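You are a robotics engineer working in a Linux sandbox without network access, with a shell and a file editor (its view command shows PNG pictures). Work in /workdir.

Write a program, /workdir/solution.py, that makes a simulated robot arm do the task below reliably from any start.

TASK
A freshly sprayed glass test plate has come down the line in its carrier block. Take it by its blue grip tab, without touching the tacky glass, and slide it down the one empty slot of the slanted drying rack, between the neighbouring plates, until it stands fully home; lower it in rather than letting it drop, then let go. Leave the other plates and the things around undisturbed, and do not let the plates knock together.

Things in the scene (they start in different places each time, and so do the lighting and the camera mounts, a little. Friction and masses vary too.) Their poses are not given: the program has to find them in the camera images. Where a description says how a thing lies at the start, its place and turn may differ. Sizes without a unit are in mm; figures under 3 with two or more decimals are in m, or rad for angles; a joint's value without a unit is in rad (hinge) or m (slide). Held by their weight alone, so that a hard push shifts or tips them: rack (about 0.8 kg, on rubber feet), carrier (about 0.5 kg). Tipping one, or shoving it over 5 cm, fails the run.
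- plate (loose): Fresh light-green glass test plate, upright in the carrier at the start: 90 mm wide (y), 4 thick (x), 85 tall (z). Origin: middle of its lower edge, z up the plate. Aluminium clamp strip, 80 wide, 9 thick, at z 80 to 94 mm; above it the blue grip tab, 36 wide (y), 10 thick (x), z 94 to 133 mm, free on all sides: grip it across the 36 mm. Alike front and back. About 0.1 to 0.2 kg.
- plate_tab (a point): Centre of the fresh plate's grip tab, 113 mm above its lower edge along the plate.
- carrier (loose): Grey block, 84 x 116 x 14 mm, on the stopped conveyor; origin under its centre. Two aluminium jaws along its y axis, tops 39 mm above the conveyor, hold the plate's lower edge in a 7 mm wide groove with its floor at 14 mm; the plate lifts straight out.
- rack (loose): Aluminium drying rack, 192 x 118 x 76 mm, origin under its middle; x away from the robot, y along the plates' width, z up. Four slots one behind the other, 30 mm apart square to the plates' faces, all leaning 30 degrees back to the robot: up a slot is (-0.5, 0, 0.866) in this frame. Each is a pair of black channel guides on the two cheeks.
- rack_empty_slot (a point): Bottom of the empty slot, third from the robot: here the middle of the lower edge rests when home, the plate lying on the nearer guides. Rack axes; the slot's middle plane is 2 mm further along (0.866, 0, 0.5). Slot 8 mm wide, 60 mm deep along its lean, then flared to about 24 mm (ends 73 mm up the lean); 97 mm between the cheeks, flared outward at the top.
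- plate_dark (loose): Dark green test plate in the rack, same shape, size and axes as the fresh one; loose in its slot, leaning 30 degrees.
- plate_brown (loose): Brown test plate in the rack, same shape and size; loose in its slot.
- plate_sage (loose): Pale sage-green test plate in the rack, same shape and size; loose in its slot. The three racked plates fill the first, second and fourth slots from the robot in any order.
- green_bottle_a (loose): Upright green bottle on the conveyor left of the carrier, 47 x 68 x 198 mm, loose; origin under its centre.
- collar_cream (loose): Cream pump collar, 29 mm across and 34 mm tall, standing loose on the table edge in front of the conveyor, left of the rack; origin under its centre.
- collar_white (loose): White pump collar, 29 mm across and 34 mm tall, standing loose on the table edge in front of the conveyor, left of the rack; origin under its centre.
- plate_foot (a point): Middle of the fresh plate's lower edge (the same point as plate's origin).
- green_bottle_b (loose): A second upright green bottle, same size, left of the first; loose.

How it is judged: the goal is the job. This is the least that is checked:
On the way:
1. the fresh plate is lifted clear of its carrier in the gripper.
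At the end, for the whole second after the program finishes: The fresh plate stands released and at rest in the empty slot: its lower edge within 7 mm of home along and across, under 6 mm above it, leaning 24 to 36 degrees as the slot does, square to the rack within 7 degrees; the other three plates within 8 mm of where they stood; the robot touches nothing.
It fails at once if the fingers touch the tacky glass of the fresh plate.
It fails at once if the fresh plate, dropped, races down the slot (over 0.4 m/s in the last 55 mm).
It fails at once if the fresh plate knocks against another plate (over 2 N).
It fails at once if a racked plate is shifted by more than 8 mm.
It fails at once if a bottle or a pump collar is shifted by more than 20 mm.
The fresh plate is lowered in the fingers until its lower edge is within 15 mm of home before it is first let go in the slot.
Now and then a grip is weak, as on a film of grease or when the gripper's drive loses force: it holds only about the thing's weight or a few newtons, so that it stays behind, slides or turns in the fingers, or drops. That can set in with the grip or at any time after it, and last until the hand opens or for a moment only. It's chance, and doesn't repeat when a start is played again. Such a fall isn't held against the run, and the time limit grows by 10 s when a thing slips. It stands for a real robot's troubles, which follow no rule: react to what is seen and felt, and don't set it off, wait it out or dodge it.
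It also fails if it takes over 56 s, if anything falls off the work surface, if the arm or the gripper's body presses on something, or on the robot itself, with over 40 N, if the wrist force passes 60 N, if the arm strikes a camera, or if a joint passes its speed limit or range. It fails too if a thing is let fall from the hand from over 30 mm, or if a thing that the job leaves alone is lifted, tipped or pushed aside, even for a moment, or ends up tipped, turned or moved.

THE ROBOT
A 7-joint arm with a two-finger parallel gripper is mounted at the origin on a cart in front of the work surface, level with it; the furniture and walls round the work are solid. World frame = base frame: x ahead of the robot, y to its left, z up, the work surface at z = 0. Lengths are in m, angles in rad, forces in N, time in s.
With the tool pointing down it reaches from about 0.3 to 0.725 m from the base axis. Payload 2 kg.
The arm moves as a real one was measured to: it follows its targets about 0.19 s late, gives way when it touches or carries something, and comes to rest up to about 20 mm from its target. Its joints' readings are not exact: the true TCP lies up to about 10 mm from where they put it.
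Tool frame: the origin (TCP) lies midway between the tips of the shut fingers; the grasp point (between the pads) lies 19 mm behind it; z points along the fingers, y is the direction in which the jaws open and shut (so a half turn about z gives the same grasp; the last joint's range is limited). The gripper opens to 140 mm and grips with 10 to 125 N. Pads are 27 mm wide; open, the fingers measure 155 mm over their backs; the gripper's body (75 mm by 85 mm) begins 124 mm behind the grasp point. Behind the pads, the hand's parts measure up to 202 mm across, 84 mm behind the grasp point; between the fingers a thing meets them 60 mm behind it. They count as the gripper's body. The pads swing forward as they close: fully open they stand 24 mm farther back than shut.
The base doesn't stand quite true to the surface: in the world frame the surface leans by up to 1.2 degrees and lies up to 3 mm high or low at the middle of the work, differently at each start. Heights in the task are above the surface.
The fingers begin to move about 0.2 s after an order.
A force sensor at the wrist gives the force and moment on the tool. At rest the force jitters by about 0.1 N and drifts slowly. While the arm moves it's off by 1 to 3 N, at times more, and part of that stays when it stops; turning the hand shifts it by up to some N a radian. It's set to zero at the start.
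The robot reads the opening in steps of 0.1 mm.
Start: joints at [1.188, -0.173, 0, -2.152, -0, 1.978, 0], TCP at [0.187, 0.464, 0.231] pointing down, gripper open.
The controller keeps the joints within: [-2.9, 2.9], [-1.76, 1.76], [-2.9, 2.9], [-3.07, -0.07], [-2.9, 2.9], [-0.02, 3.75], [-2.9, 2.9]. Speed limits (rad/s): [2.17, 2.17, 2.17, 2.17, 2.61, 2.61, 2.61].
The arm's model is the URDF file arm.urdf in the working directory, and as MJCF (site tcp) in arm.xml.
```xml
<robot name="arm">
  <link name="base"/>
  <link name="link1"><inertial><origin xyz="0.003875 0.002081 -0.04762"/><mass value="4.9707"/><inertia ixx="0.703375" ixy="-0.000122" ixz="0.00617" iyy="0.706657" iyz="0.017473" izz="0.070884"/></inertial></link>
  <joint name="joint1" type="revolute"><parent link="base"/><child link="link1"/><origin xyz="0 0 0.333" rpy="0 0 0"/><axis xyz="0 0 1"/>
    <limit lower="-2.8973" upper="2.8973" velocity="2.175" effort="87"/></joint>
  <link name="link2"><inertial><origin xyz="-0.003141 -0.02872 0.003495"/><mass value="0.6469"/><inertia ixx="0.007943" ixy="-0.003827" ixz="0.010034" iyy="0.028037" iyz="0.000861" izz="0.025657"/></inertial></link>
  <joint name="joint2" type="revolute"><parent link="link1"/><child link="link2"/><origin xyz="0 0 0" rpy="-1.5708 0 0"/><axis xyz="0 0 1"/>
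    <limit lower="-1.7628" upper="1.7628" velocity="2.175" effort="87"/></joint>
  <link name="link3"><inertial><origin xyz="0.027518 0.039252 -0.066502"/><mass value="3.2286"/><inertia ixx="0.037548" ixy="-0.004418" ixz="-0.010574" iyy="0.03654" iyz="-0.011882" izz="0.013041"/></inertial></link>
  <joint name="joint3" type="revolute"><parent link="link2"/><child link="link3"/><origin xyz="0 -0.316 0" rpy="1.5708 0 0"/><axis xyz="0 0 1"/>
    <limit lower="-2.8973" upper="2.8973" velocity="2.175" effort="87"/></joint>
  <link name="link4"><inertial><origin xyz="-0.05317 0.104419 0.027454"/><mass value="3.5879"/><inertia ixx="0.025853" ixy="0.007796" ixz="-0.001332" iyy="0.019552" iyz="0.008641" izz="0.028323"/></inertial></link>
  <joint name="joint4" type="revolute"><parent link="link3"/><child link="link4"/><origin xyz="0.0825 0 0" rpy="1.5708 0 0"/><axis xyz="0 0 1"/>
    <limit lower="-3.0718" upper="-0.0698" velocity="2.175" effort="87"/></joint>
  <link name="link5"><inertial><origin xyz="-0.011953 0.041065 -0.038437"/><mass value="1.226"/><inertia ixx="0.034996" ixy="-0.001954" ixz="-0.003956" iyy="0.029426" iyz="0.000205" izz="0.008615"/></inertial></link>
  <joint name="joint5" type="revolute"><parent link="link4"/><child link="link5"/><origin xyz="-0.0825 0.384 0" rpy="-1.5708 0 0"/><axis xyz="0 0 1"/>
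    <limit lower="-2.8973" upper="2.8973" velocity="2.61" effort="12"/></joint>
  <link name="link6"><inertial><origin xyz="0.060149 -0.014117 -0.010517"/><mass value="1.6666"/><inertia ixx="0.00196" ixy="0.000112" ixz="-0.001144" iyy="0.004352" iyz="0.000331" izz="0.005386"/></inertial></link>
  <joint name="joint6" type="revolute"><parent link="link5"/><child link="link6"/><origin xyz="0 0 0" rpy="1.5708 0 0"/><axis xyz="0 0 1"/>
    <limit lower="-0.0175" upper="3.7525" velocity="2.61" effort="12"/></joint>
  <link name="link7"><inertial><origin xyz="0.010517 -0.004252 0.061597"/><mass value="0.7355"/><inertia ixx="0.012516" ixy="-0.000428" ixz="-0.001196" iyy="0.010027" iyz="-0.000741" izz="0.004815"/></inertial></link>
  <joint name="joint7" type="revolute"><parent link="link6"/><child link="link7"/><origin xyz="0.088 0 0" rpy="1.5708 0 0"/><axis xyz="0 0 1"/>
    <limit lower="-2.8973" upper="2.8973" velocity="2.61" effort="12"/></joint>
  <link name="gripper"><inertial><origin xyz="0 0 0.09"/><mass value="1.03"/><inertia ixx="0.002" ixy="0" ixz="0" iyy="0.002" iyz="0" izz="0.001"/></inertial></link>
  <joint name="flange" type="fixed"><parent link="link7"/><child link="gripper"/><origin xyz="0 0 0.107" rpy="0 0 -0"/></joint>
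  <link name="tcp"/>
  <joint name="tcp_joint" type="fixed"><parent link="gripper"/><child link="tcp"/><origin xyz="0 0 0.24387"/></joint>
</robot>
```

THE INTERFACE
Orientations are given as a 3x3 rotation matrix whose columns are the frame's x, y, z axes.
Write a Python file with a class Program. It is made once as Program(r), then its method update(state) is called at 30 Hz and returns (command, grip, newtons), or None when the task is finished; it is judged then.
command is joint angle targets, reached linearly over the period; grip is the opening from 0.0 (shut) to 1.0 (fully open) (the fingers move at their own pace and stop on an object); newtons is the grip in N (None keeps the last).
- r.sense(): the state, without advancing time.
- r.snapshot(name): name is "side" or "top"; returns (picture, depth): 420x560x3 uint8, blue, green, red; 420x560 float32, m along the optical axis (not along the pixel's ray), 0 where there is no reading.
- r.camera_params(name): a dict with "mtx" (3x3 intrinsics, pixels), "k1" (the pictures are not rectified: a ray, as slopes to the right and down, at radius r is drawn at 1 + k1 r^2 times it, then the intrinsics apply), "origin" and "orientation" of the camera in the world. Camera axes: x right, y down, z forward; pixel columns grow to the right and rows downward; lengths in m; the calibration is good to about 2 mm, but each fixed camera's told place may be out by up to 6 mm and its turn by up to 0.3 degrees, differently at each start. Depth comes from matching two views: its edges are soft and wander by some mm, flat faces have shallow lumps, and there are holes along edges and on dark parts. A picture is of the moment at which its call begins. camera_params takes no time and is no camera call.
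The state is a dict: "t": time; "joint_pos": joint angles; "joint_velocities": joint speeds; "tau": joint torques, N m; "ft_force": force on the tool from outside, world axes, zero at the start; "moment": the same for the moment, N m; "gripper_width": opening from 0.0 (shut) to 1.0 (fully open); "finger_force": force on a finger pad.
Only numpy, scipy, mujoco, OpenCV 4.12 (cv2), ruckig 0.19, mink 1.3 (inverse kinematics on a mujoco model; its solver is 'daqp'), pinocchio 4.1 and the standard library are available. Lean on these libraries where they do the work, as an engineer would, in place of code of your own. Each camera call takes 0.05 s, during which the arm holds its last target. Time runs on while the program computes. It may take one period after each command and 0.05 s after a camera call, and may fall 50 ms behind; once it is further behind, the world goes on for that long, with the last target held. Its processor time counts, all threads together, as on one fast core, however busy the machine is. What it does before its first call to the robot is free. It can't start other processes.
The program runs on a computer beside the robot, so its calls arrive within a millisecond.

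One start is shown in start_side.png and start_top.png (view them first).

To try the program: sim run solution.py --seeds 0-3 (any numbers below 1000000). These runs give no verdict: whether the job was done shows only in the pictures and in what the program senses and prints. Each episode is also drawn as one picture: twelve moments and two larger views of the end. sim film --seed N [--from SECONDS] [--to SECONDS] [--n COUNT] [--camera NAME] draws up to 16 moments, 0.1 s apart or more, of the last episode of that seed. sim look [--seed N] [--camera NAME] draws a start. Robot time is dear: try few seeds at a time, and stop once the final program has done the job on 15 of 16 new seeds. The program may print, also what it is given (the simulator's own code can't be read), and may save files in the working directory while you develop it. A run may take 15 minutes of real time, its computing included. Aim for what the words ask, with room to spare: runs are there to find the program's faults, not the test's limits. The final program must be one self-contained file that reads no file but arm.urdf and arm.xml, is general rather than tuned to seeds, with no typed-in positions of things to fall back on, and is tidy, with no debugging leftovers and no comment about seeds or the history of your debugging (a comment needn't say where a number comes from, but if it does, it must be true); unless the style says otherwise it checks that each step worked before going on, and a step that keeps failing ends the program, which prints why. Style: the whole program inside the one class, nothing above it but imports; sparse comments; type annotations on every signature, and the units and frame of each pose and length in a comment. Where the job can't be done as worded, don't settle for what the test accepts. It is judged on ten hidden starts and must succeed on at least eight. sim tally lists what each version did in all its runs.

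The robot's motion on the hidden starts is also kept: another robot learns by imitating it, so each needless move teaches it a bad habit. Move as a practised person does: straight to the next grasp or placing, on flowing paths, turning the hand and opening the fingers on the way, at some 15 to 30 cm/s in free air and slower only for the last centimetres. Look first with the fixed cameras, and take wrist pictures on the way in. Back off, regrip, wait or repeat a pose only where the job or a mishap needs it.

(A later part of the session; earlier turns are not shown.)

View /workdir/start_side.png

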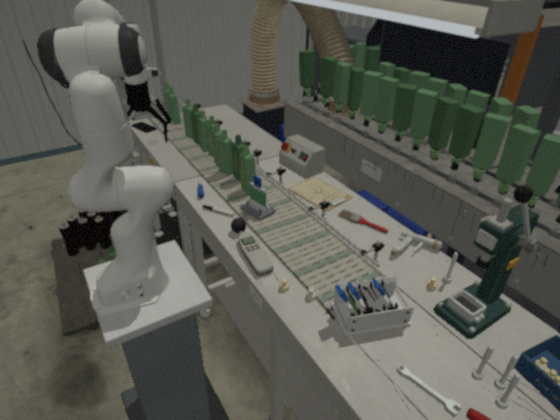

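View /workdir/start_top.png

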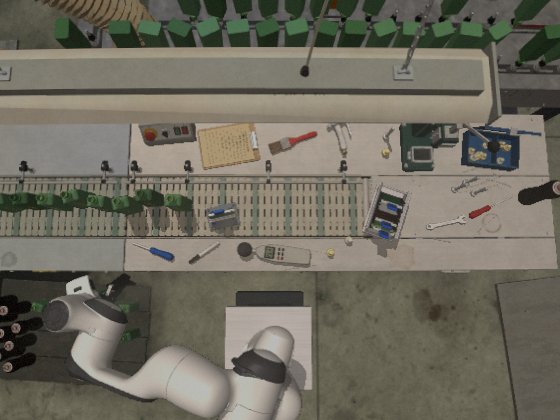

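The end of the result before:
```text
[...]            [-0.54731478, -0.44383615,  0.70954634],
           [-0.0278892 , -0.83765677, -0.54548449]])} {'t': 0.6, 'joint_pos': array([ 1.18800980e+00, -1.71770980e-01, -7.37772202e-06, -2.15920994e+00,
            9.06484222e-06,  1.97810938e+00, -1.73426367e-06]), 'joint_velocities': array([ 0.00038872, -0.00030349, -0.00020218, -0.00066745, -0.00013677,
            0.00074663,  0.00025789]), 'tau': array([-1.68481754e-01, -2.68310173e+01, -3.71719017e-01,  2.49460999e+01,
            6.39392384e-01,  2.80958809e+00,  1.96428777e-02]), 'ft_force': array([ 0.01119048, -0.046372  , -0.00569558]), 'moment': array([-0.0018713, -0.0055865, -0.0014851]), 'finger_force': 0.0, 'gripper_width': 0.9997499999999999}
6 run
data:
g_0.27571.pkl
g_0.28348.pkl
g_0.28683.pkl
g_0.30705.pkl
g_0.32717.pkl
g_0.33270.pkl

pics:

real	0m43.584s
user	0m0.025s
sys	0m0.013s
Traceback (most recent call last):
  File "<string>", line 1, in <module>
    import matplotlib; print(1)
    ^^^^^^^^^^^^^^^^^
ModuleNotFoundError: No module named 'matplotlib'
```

```bash
cd /workdir; cd data; mv g_0.30705.pkl s0.pkl; mv g_0.33270.pkl s1.pkl; mv g_0.28683.pkl s2.pkl; mv g_0.27571.pkl s3.pkl; mv g_0.32717.pkl s4.pkl; mv g_0.28348.pkl s5.pkl; cd ..
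cat > u.py <<'E'
import numpy as np, pickle, cv2
def load(i): return pickle.load(open(f'data/s{i}.pkl','rb'))
def rays(p):
    v,u=np.mgrid[:420,:560]; K=p['mtx']
    d=np.stack([(u-K[0,2])/K[0,0],(v-K[1,2])/K[1,1]],-1); x=d.copy()
    for _ in range(6): x=d/(1+p['k1']*(x**2).sum(-1,keepdims=True))
    return np.concatenate([x,np.ones((420,560,1))],-1)@p['orientation'].T
def cloud(p,D): return p['origin']+rays(p)*D[...,None]
def proj(p,X):
    c=(np.asarray(X)-p['origin'])@p['orientation']; x=c[...,:2]/c[...,2:]
    x=x*(1+p['k1']*(x**2).sum(-1,keepdims=True)); K=p['mtx']
    return x*K[0,0]+K[:2,2]
E
cat > v1.py <<'E'
from u import *
for n in ('top','side'):
  rows=[]
  for i in range(3):
    d=load(i)[n]; p=d['p']; row=[]
    im=np.mean([s[0] for s in d['s']],0).astype('uint8'); D=d['s'][0][1]
    for X in ([.49,-.43,.07],[.5,.18,.09]):
        u,v=proj(p,X).astype(int); w=50
        sl=np.s_[v-w:v+w,u-w:u+w]
        z=cloud(p,D)[...,2]
        c=cv2.applyColorMap(np.clip((z+.02)/.2*255,0,255).astype('uint8'),cv2.COLORMAP_TURBO); c[D==0]=0
        row+=[cv2.resize(a[sl],None,fx=4.5,fy=4.5,interpolation=cv2.INTER_NEAREST) for a in (im,c)]
    rows.append(np.hstack(row))
  cv2.imwrite(f'pics/{n}.png',np.vstack(rows))
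  Ds=np.array([s[1] for s in d['s']]); ok=(Ds>0).all(0); print(np.median(Ds.std(0)[ok]), np.median(np.std([s[0] for s in d['s']],0)))
E
python v1.py; ls pics
```

View /workdir/pics/top.png

View /workdir/pics/side.png

```text
0.0036047914 1.2472191289246473
0.0028474005 1.3437096247164249
side.png
top.png
```

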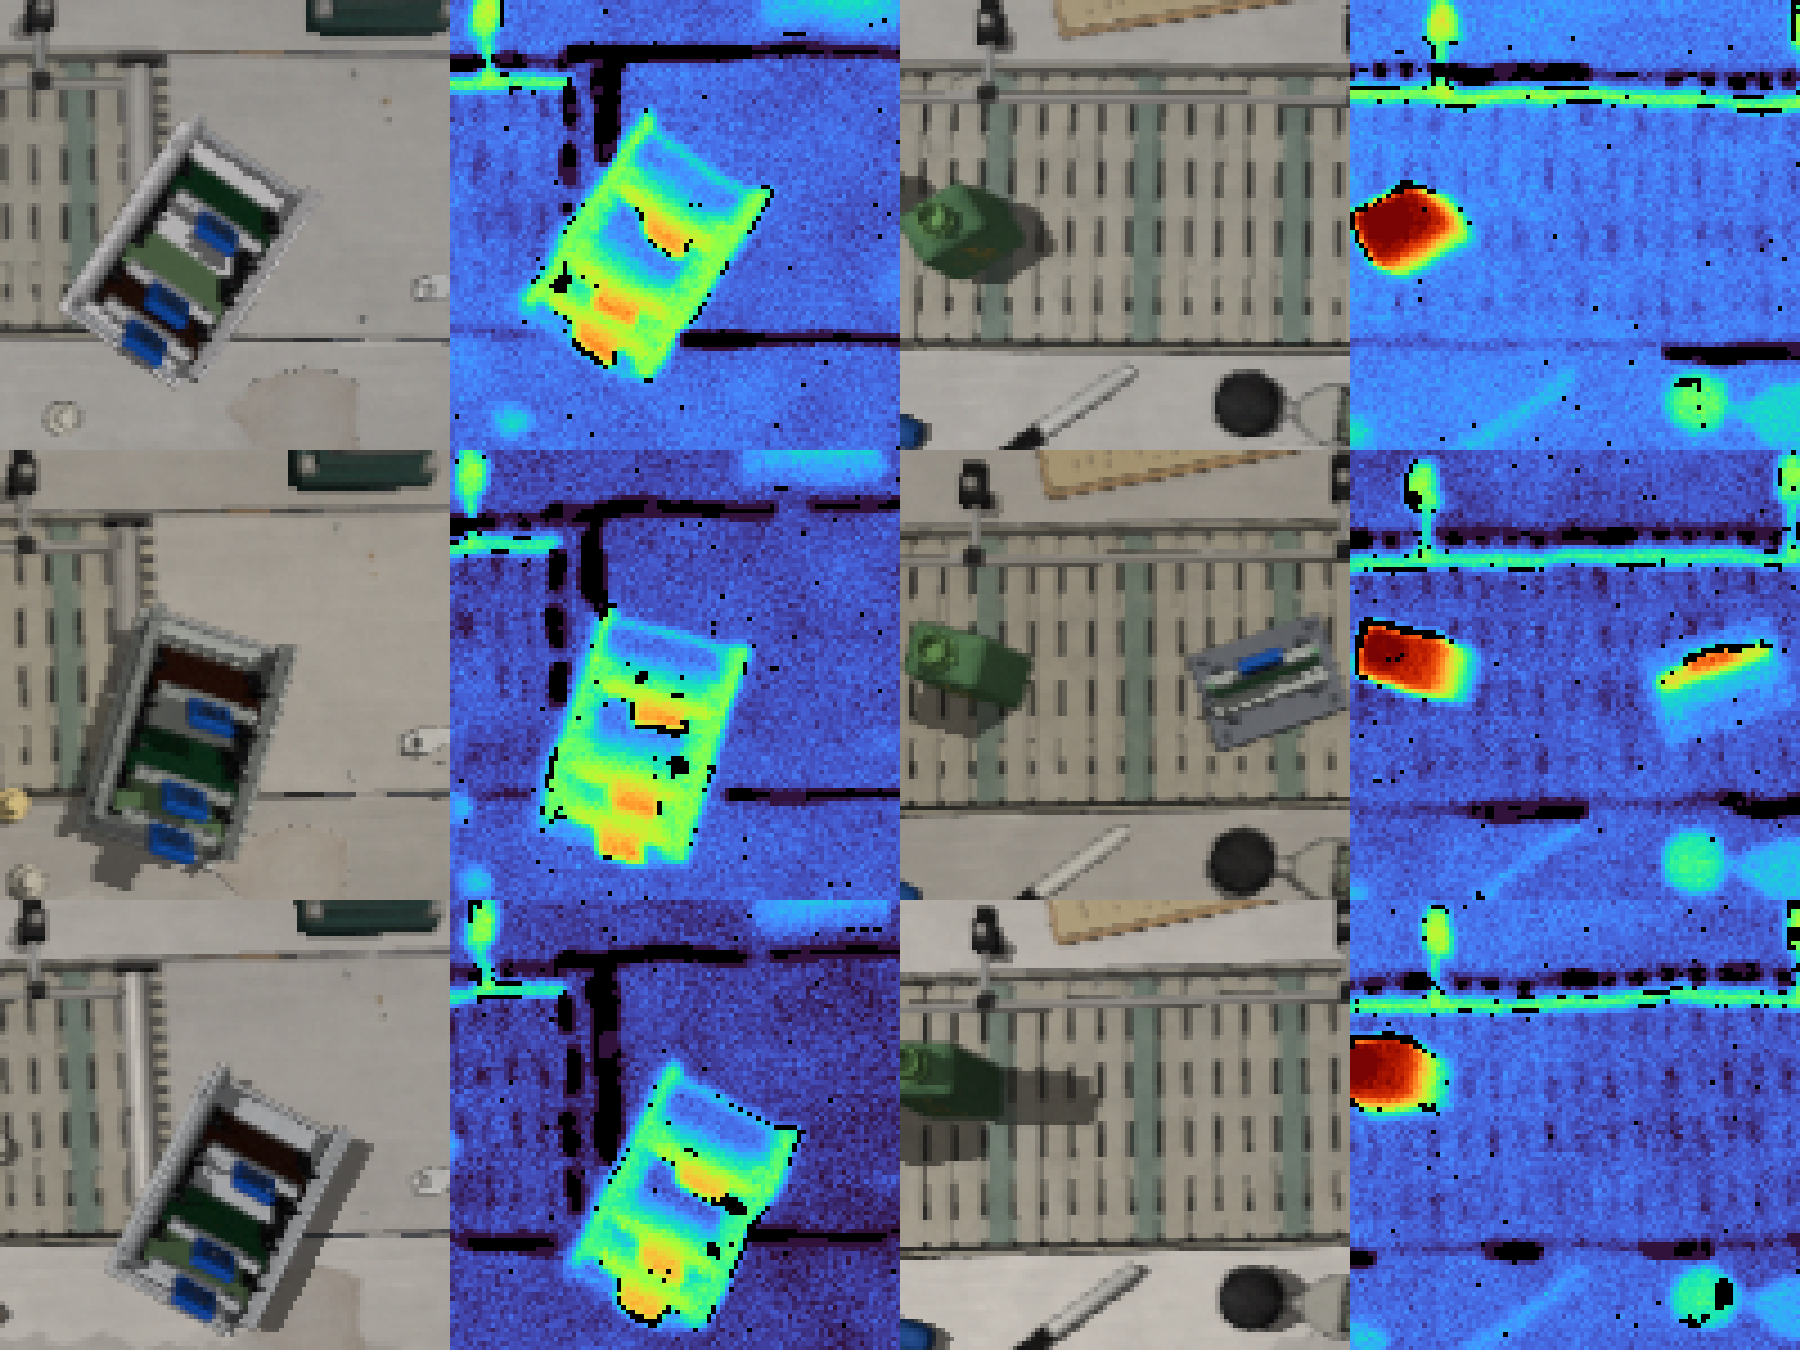

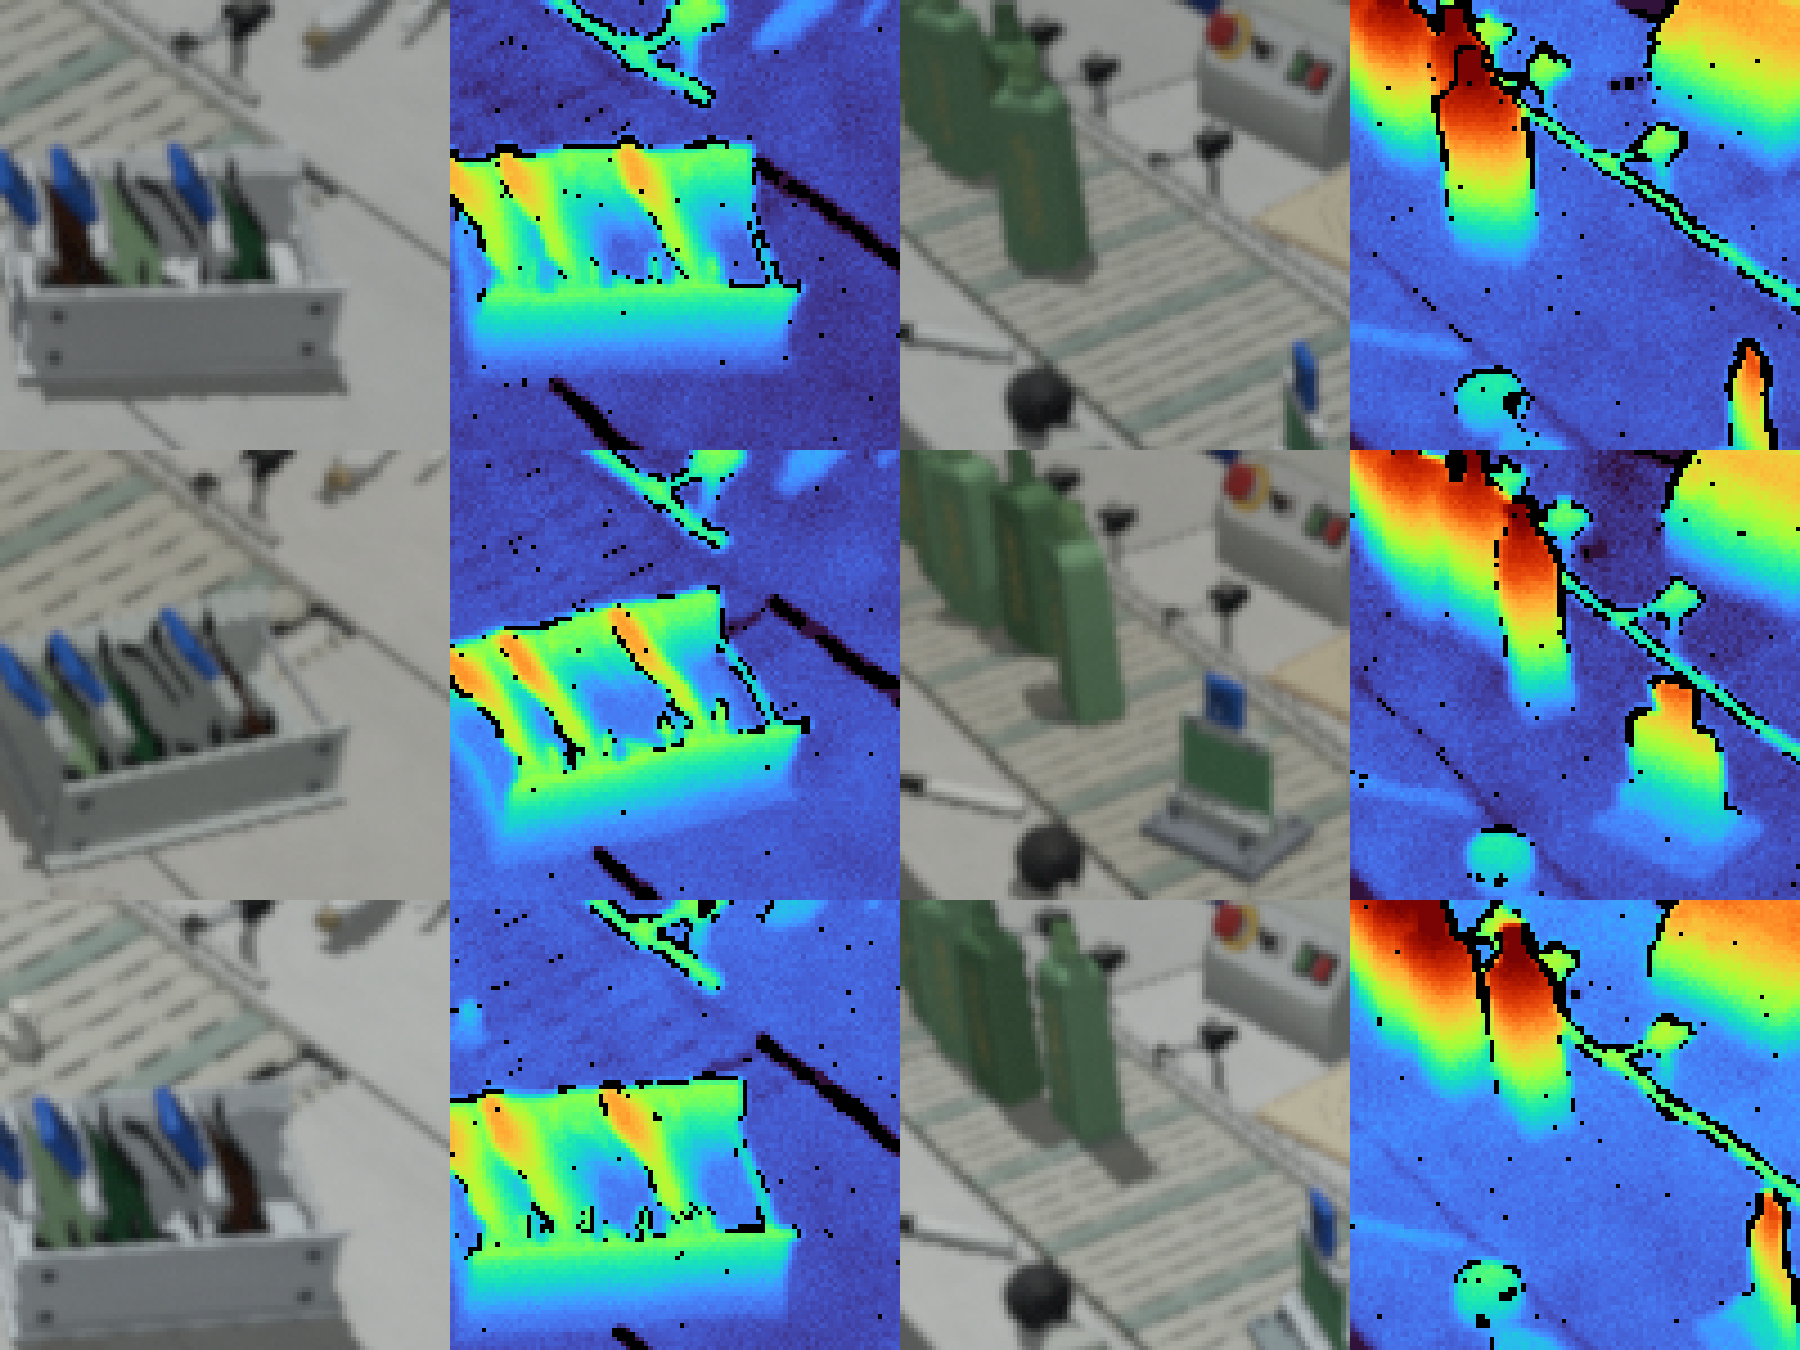

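```bash
cd /workdir; cat > v2.py <<'E'
from u import *
np.set_printoptions(precision=1,suppress=True,linewidth=150)
for i in range(6):
  print('seed',i)
  for n in ('top','side'):
    d=load(i)[n]; p=d['p']
    im=np.mean([s[0] for s in d['s'][:2]],0); D=np.median([s[1] for s in d['s'][:3]],0); P=cloud(p,D)
    b,g,r=im.transpose(2,0,1); m=(b>1.3*g)&(b>1.7*r)&(b>35)
    k,l,st,ce=cv2.connectedComponentsWithStats(m.astype('uint8'))
    Q=P[(D>0)&(abs(P[...,2])<.03)&(P[...,0]>.33)&(P[...,0]<.8)&(P[...,1]>-.7)&(P[...,1]<.3)]
    w=np.ones(len(Q),bool);A=np.c_[Q[:,0]-.5,Q[:,1]+.2,np.ones(len(Q))]
    for t in (.015,.008,.006,.005):
        c=np.linalg.lstsq(A[w],Q[w,2],rcond=None)[0]; w=abs(A@c-Q[:,2])<t
    print(' ',n,'plane',c*1e3)
    for j in range(1,k):
        s=(l==j)&(D>0)
        if s.sum()>5:
            X=np.median(P[s],0)
            if X[2]>.05: print('    ',st[j,4],X*1e3,np.median(im[s],0))
d=load(0)['top'];P=cloud(d['p'],d['s'][0][1]);print(P[40:130:6,280]*1e3)
E
python v2.py; sim look --seed 0; sim look --seed 0 --camera xx
```

```text
seed 0
  top plane [ 1.5 11.7  7.9]
     14 [ 797.8 -789.7  114.8] [43.8 29.8 16.8]
     45 [ 774.2 -834.4  178.7] [91.  62.2 37. ]
     48 [ 762.1 -937.4  169.6] [90.2 64.  39.5]
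     60 [ 480.6 -407.4  108.9] [105.5  57.5  18.5]
     38 [ 460.1 -122.2  138.7] [141.2  71.2  24.8]
     69 [ 424.3 -368.   109.3] [94.  46.5 16.5]
     63 [ 396.8 -348.7  112.8] [92.2 44.  15.8]
  side plane [-2.7 11.7 -3.8]
     51 [ 448.5 -128.8  131.4] [89.5 49.  29. ]
     81 [ 386.9 -355.7  103.5] [103.5  57.5  33.8]
     92 [ 416.7 -373.1  103.3] [98.5 53.5 31.5]
     81 [ 471.1 -413.6  105.4] [102.   58.2  33.8]
     16 [ 821.5 -767.    59. ] [56.5 39.  25. ]
seed 1
  top plane [-13.2   3.   -1.4]
     36 [ 772.7 -824.7  168.6] [86. 61. 37.]
     52 [ 760.8 -932.   158.3] [85.5 61.5 37. ]
     37 [507.6  72.8 130.5] [135.   73.5  24. ]
     66 [ 459.6 -401.5  110.4] [99.5 51.5 18.5]
     72 [ 390.8 -380.5  109.9] [106.   52.2  18.5]
     71 [ 359.5 -369.1  105.6] [103.   55.5  18.5]
  side plane [-17.1  -3.8  -1.4]
     74 [510.6  53.4 125.5] [90.  51.  28.2]
     68 [ 455.9 -424.8  112.4] [122.5  73.5  41. ]
     81 [ 393.3 -399.3  113.3] [124.5  72.2  38.5]
     84 [ 362.2 -386.3  113. ] [124.2  73.   40.5]
     39 [ 816.4 -775.    77.1] [51.  36.5 22.5]
seed 2
  top plane [ 9.  16.3 -3.7]
     52 [ 780.4 -819.   166.3] [92.5 63.8 38. ]
     52 [ 767.7 -940.8  162.9] [92.  63.5 39. ]
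     37 [513.1 -78.8 132.9] [131.5  63.5  26.5]
     56 [ 442.4 -438.8  102.2] [88.2 40.  16.5]
     64 [ 382.6 -400.6  106.5] [88.2 41.5 15.5]
     69 [ 354.4 -384.1  101.5] [87.8 41.2 16.5]
  side plane [ 9.6 16.   2.1]
     53 [503.8 -81.7 133.7] [101.5  53.5  34. ]
     93 [ 437.4 -438.6  110.5] [109.   64.   39.8]
     99 [ 348.9 -388.7  108.1] [104.  63.  37.]
     96 [ 377.3 -404.9  108.5] [104.   61.5  36.5]
seed 3
  top plane [23.4  1.1  2.4]
     55 [ 774.6 -832.9  178.5] [92.  62.  37.5]
     54 [ 759.8 -928.9  181.9] [91.  62.5 38.5]
     32 [ 485.8 -113.6  132.1] [147.   75.2  36.5]
     68 [ 464.3 -407.9  105.2] [91.5 45.8 17.5]
     76 [ 397.9 -384.2  106. ] [84.5 41.  15. ]
     70 [ 366.2 -373.   108.3] [93.5 43.  16. ]
  side plane [21.5 -1.2 -7.6]
     74 [ 487.6 -112.4  120.5] [71.8 40.5 22.8]
     59 [ 463.1 -410.6  105.5] [106.5  67.5  37.5]
     72 [ 398.  -387.7  105.7] [108.5  62.5  33. ]
     72 [ 366.4 -376.2  103.7] [103.5  59.5  33.5]
     101 [ 808.9 -776.3   96.2] [49.  34.5 22. ]
seed 4
  top plane [-7.6 -3.4 -4.9]
     40 [ 770.4 -833.3  170.3] [87. 58. 32.]
     53 [ 756.6 -939.5  156.3] [86. 61. 37.]
     60 [ 520.9 -465.   103.1] [98.  49.8 15. ]
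     38 [501.6  -1.6 131.4] [150.5  80.5  27.5]
     69 [ 455.1 -438.8  105.6] [103.   52.5  17. ]
     64 [ 423.5 -427.7  107. ] [108.  50.  14.]
  side plane [-12.4  -3.3  -2.7]
     28 [506.   -7.7 134. ] [87. 60. 47.]
     57 [ 525.5 -467.9  110.6] [127.5  76.5  51.5]
     55 [ 457.7 -448.1  113.2] [129.8  79.   52. ]
     57 [ 425.4 -433.6  114.2] [127.   80.   53.5]
     179 [ 804.8 -777.8  109.1] [41.  29.8 20. ]
seed 5
  top plane [ 4.3 17.6 -5.7]
     61 [ 774.8 -820.3  156.7] [86.  56.5 32. ]
     52 [ 759.8 -953.1  148. ] [85.2 59.  37.8]
     36 [529.5  89.6 134.3] [147.   78.5  31.5]
     58 [ 441.4 -386.    98.3] [95.  46.8 16.8]
     71 [ 379.1 -353.5   96.8] [95.  43.  13.5]
     65 [ 350.8 -337.3  104.9] [93.5 43.5 15.5]
  side plane [ 2.7 17.8 -1.5]
     41 [524.3  82.2 135.3] [78.2 41.2 25. ]
     85 [ 437.2 -392.9  105.5] [112.8  62.2  33.2]
     94 [ 378.1 -362.4  104.3] [110.5  58.8  33.2]
     88 [ 347.3 -344.7  106. ] [115.   64.5  38. ]
[[981.6 -19.  380.8]
 [760.2 -19.4 757. ]
 [739.3 -19.4 771.1]
 [709.2 -19.5 804.7]
 [695.8 -19.5 806.2]
 [682.9 -19.5 806.9]
 [671.1 -19.5 805.3]
 [659.  -19.5 804.6]
 [647.3 -19.5 802.9]
 [646.1 -19.5 775.7]
 [634.2 -19.6 773.5]
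 [623.8 -19.6 767.4]
 [613.8 -19.6 760. ]
 [608.2 -19.6 739.4]
 [838.  -19.1  12.5]]
picture: /workdir/pics/look_1.png
refused: cameras: side, top
```

View /workdir/pics/look_1.png

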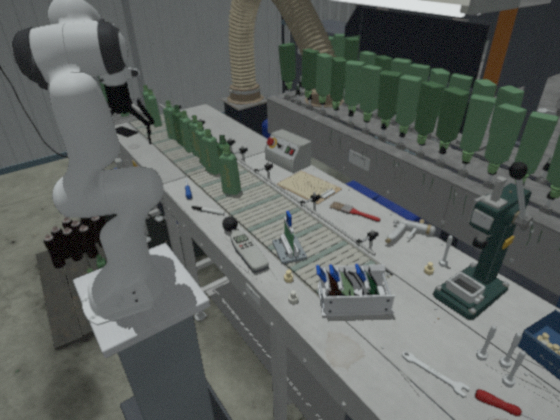

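```bash
cd /workdir; cat > idn.py <<'E'
import numpy as np, pickle, mujoco, cv2
from scipy.spatial.transform import Rotation as Ro
T={0.30705:(0,[.454,-.125],-.4,[.45,-.39],-.61),0.33270:(1,[.509,.063],.35,[.425,-.40],-.33)}
class Program:
    def __init__(s,r):
        s.m=mujoco.MjModel.from_xml_path('arm.xml'); s.d=mujoco.MjData(s.m); s.r=r
        s.c=T[round(r.camera_params('top')['origin'][0],5)]; s.log=[]; s.sn={}; s.st=r.sense(); s.q=np.array([1.188,-.173,0,-2.152,0,1.978,0]); s.g=1; s.gen=s.run()
    def fk(s,q):
        s.d.qpos[:]=q; mujoco.mj_kinematics(s.m,s.d); mujoco.mj_comPos(s.m,s.d); return s.d.site_xpos[0].copy(),s.d.site_xmat[0].reshape(3,3).copy()
    def ik(s,p,R):
        for _ in range(4):
            a,B=s.fk(s.q); J=np.zeros((6,7)); mujoco.mj_jacSite(s.m,s.d,J[:3],J[3:],0)
            s.q=s.q+np.linalg.pinv(J)@np.r_[p-a,Ro.from_matrix(R@B.T).as_rotvec()]
    def move(s,p,R,T,w=.7):
        a,B=s.fk(s.q); n=int(T*30); rv=Ro.from_matrix(R@B.T).as_rotvec()
        for i in range(1,n+1):
            u=i/n; u=u**3*(10-15*u+6*u*u); s.ik(a+(np.array(p)-a)*u,Ro.from_rotvec(rv*u).as_matrix()@B); yield
        for i in range(int(w*30)): yield
    def snap(s,k): s.sn[k]=dict(st=s.st,**{n:dict(p=s.r.camera_params(n),s=[s.r.snapshot(n) for _ in range(2)]) for n in('top','side')})
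    def run(s):
        k,a,ya,b,yb=s.c; D=np.diag([1.,-1,-1]); R=Ro.from_euler('z',ya).as_matrix()@D
        s.snap('0'); s.g=.5
        yield from s.move([.38,.12,.24],R,2,0)
        yield from s.move([*a,.2],R,1.5)
        yield from s.move([*a,.155],R,1); s.snap('a')
        yield from s.move([*a,.22],R,1); s.g=.26
        R=Ro.from_euler('ZY',[yb,-np.pi/6]).as_matrix()@D; p=np.array([*b,.105])-R[:,2]*.09
        yield from s.move(p,R,2.2); s.snap('b')
        for ax in (0,1,2):
            for dd,t in((.002,.5),(.01,1),(.04,1.5)):
                yield from s.move(p-R[:,ax]*dd,R,t); yield from s.move(p,R,t)
        pickle.dump(dict(log=s.log,sn=s.sn),open(f'data/id{k}.pkl','wb'))
    def update(s,st):
        s.st=st
        try: next(s.gen)
        except StopIteration: return None
        s.log.append((st,s.q.copy(),s.g)); return s.q,s.g,40
E
sim run idn.py --seeds 0-1
cat >> u.py <<'E'
import mujoco
from scipy.spatial.transform import Rotation as Ro
np.set_printoptions(precision=2,suppress=True,linewidth=170)
M=mujoco.MjModel.from_xml_path('arm.xml');Dd=mujoco.MjData(M)
def fk(q):
    Dd.qpos[:]=q; mujoco.mj_kinematics(M,Dd); return Dd.site_xpos[0].copy(),Dd.site_xmat[0].reshape(3,3).copy()
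COL=[(0,0,255),(0,160,0),(255,0,0),(0,160,200),(200,0,200),(200,160,0),(0,0,0)]
def plot(t,panels,fn,W=1500,H=230):
    out=[]
    for name,Y in panels:
        Y=np.array(Y).reshape(len(t),-1); im=np.full((H,W,3),255,'uint8'); lo,hi=Y.min(),Y.max()+1e-9
        fx=lambda x:(60+(x-t[0])/(t[-1]-t[0])*(W-70)); fy=lambda y:H-15-(y-lo)/(hi-lo)*(H-30)
        for x in range(int(t[0])+1,int(t[-1])+1): cv2.line(im,(int(fx(x)),0),(int(fx(x)),H),(225,)*3); cv2.putText(im,str(x),(int(fx(x)),H-2),0,.4,(0,0,0))
        st=10**np.floor(np.log10((hi-lo)/2)); st*= 5 if (hi-lo)/st>15 else 2 if (hi-lo)/st>8 else 1
        for y in np.arange(np.ceil(lo/st),hi/st)*st: cv2.line(im,(60,int(fy(y))),(W,int(fy(y))),(225,)*3); cv2.putText(im,'%g'%round(y,5),(2,int(fy(y))),0,.4,(0,0,0))
        for j in range(Y.shape[1]): cv2.polylines(im,[np.c_[fx(t),fy(Y[:,j])].astype('int32')],False,COL[j],1,cv2.LINE_AA)
        cv2.putText(im,name,(70,14),0,.55,(0,0,0)); out.append(im)
    cv2.imwrite(fn,np.vstack(out))
E
cat > v3.py <<'E'
from u import *
L=pickle.load(open('data/id0.pkl','rb'))['log']
t=np.array([l[0]['t'] for l in L]); q=np.array([l[0]['joint_pos'] for l in L]); c=np.array([l[1] for l in L])
P=np.array([fk(x)[0] for x in q]);C=np.array([fk(x)[0] for x in c]); R=fk(c[-1])[1]
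cd=np.array([np.interp(t-.19,t,c[:,j]) for j in range(7)]).T
plot(t,[('q-c delayed mrad',(q-cd)*1e3),('pos',np.clip(np.c_[(P-C[-1])@R,(C-C[-1])@R]*1e3,-45,15)),('F',[l[0]['ft_force'] for l in L]),('M',[l[0]['moment'] for l in L]),('g',[(l[0]['gripper_width'],l[2]) for l in L])],'pics/p.png')
rows=[]
for i in (0,1):
  S=pickle.load(open(f'data/id{i}.pkl','rb'))['sn']
  for k in 'ab':
    row=[]
    for n in ('top','side'):
        d=S[k][n];p=d['p'];im,D=d['s'][0];X=fk(S[k]['st']['joint_pos'])[0]
        u,v=proj(p,X).astype(int); w=50; sl=np.s_[v-w:v+w,u-w:u+w]
        z=cloud(p,D)[...,2]; cc=cv2.applyColorMap(np.clip((z+.02)/.35*255,0,255).astype('uint8'),cv2.COLORMAP_TURBO); cc[D==0]=0
        row+=[cv2.resize(a[sl],None,fx=4,fy=4,interpolation=cv2.INTER_NEAREST) for a in (im,cc)]
    rows.append(np.hstack(row))
cv2.imwrite('pics/a.png',np.vstack(rows))
E
python v3.py
```

View /workdir/pics/p.png

View /workdir/pics/a.png

```text
seed 0: ran (43.0 s)
  peaks (forces smoothed over 0.04 s; joint_speed as a share of its limit): {'wrist_N': 1.27, 'joint_speed': 0.28}
seed 1: ran (43.0 s)
  peaks (forces smoothed over 0.04 s; joint_speed as a share of its limit): {'wrist_N': 1.26, 'joint_speed': 0.33}
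seed 0 drawn, picture: /workdir/pics/film_8_0.png
seed 1 drawn, picture: /workdir/pics/film_8_1.png
2 run
```

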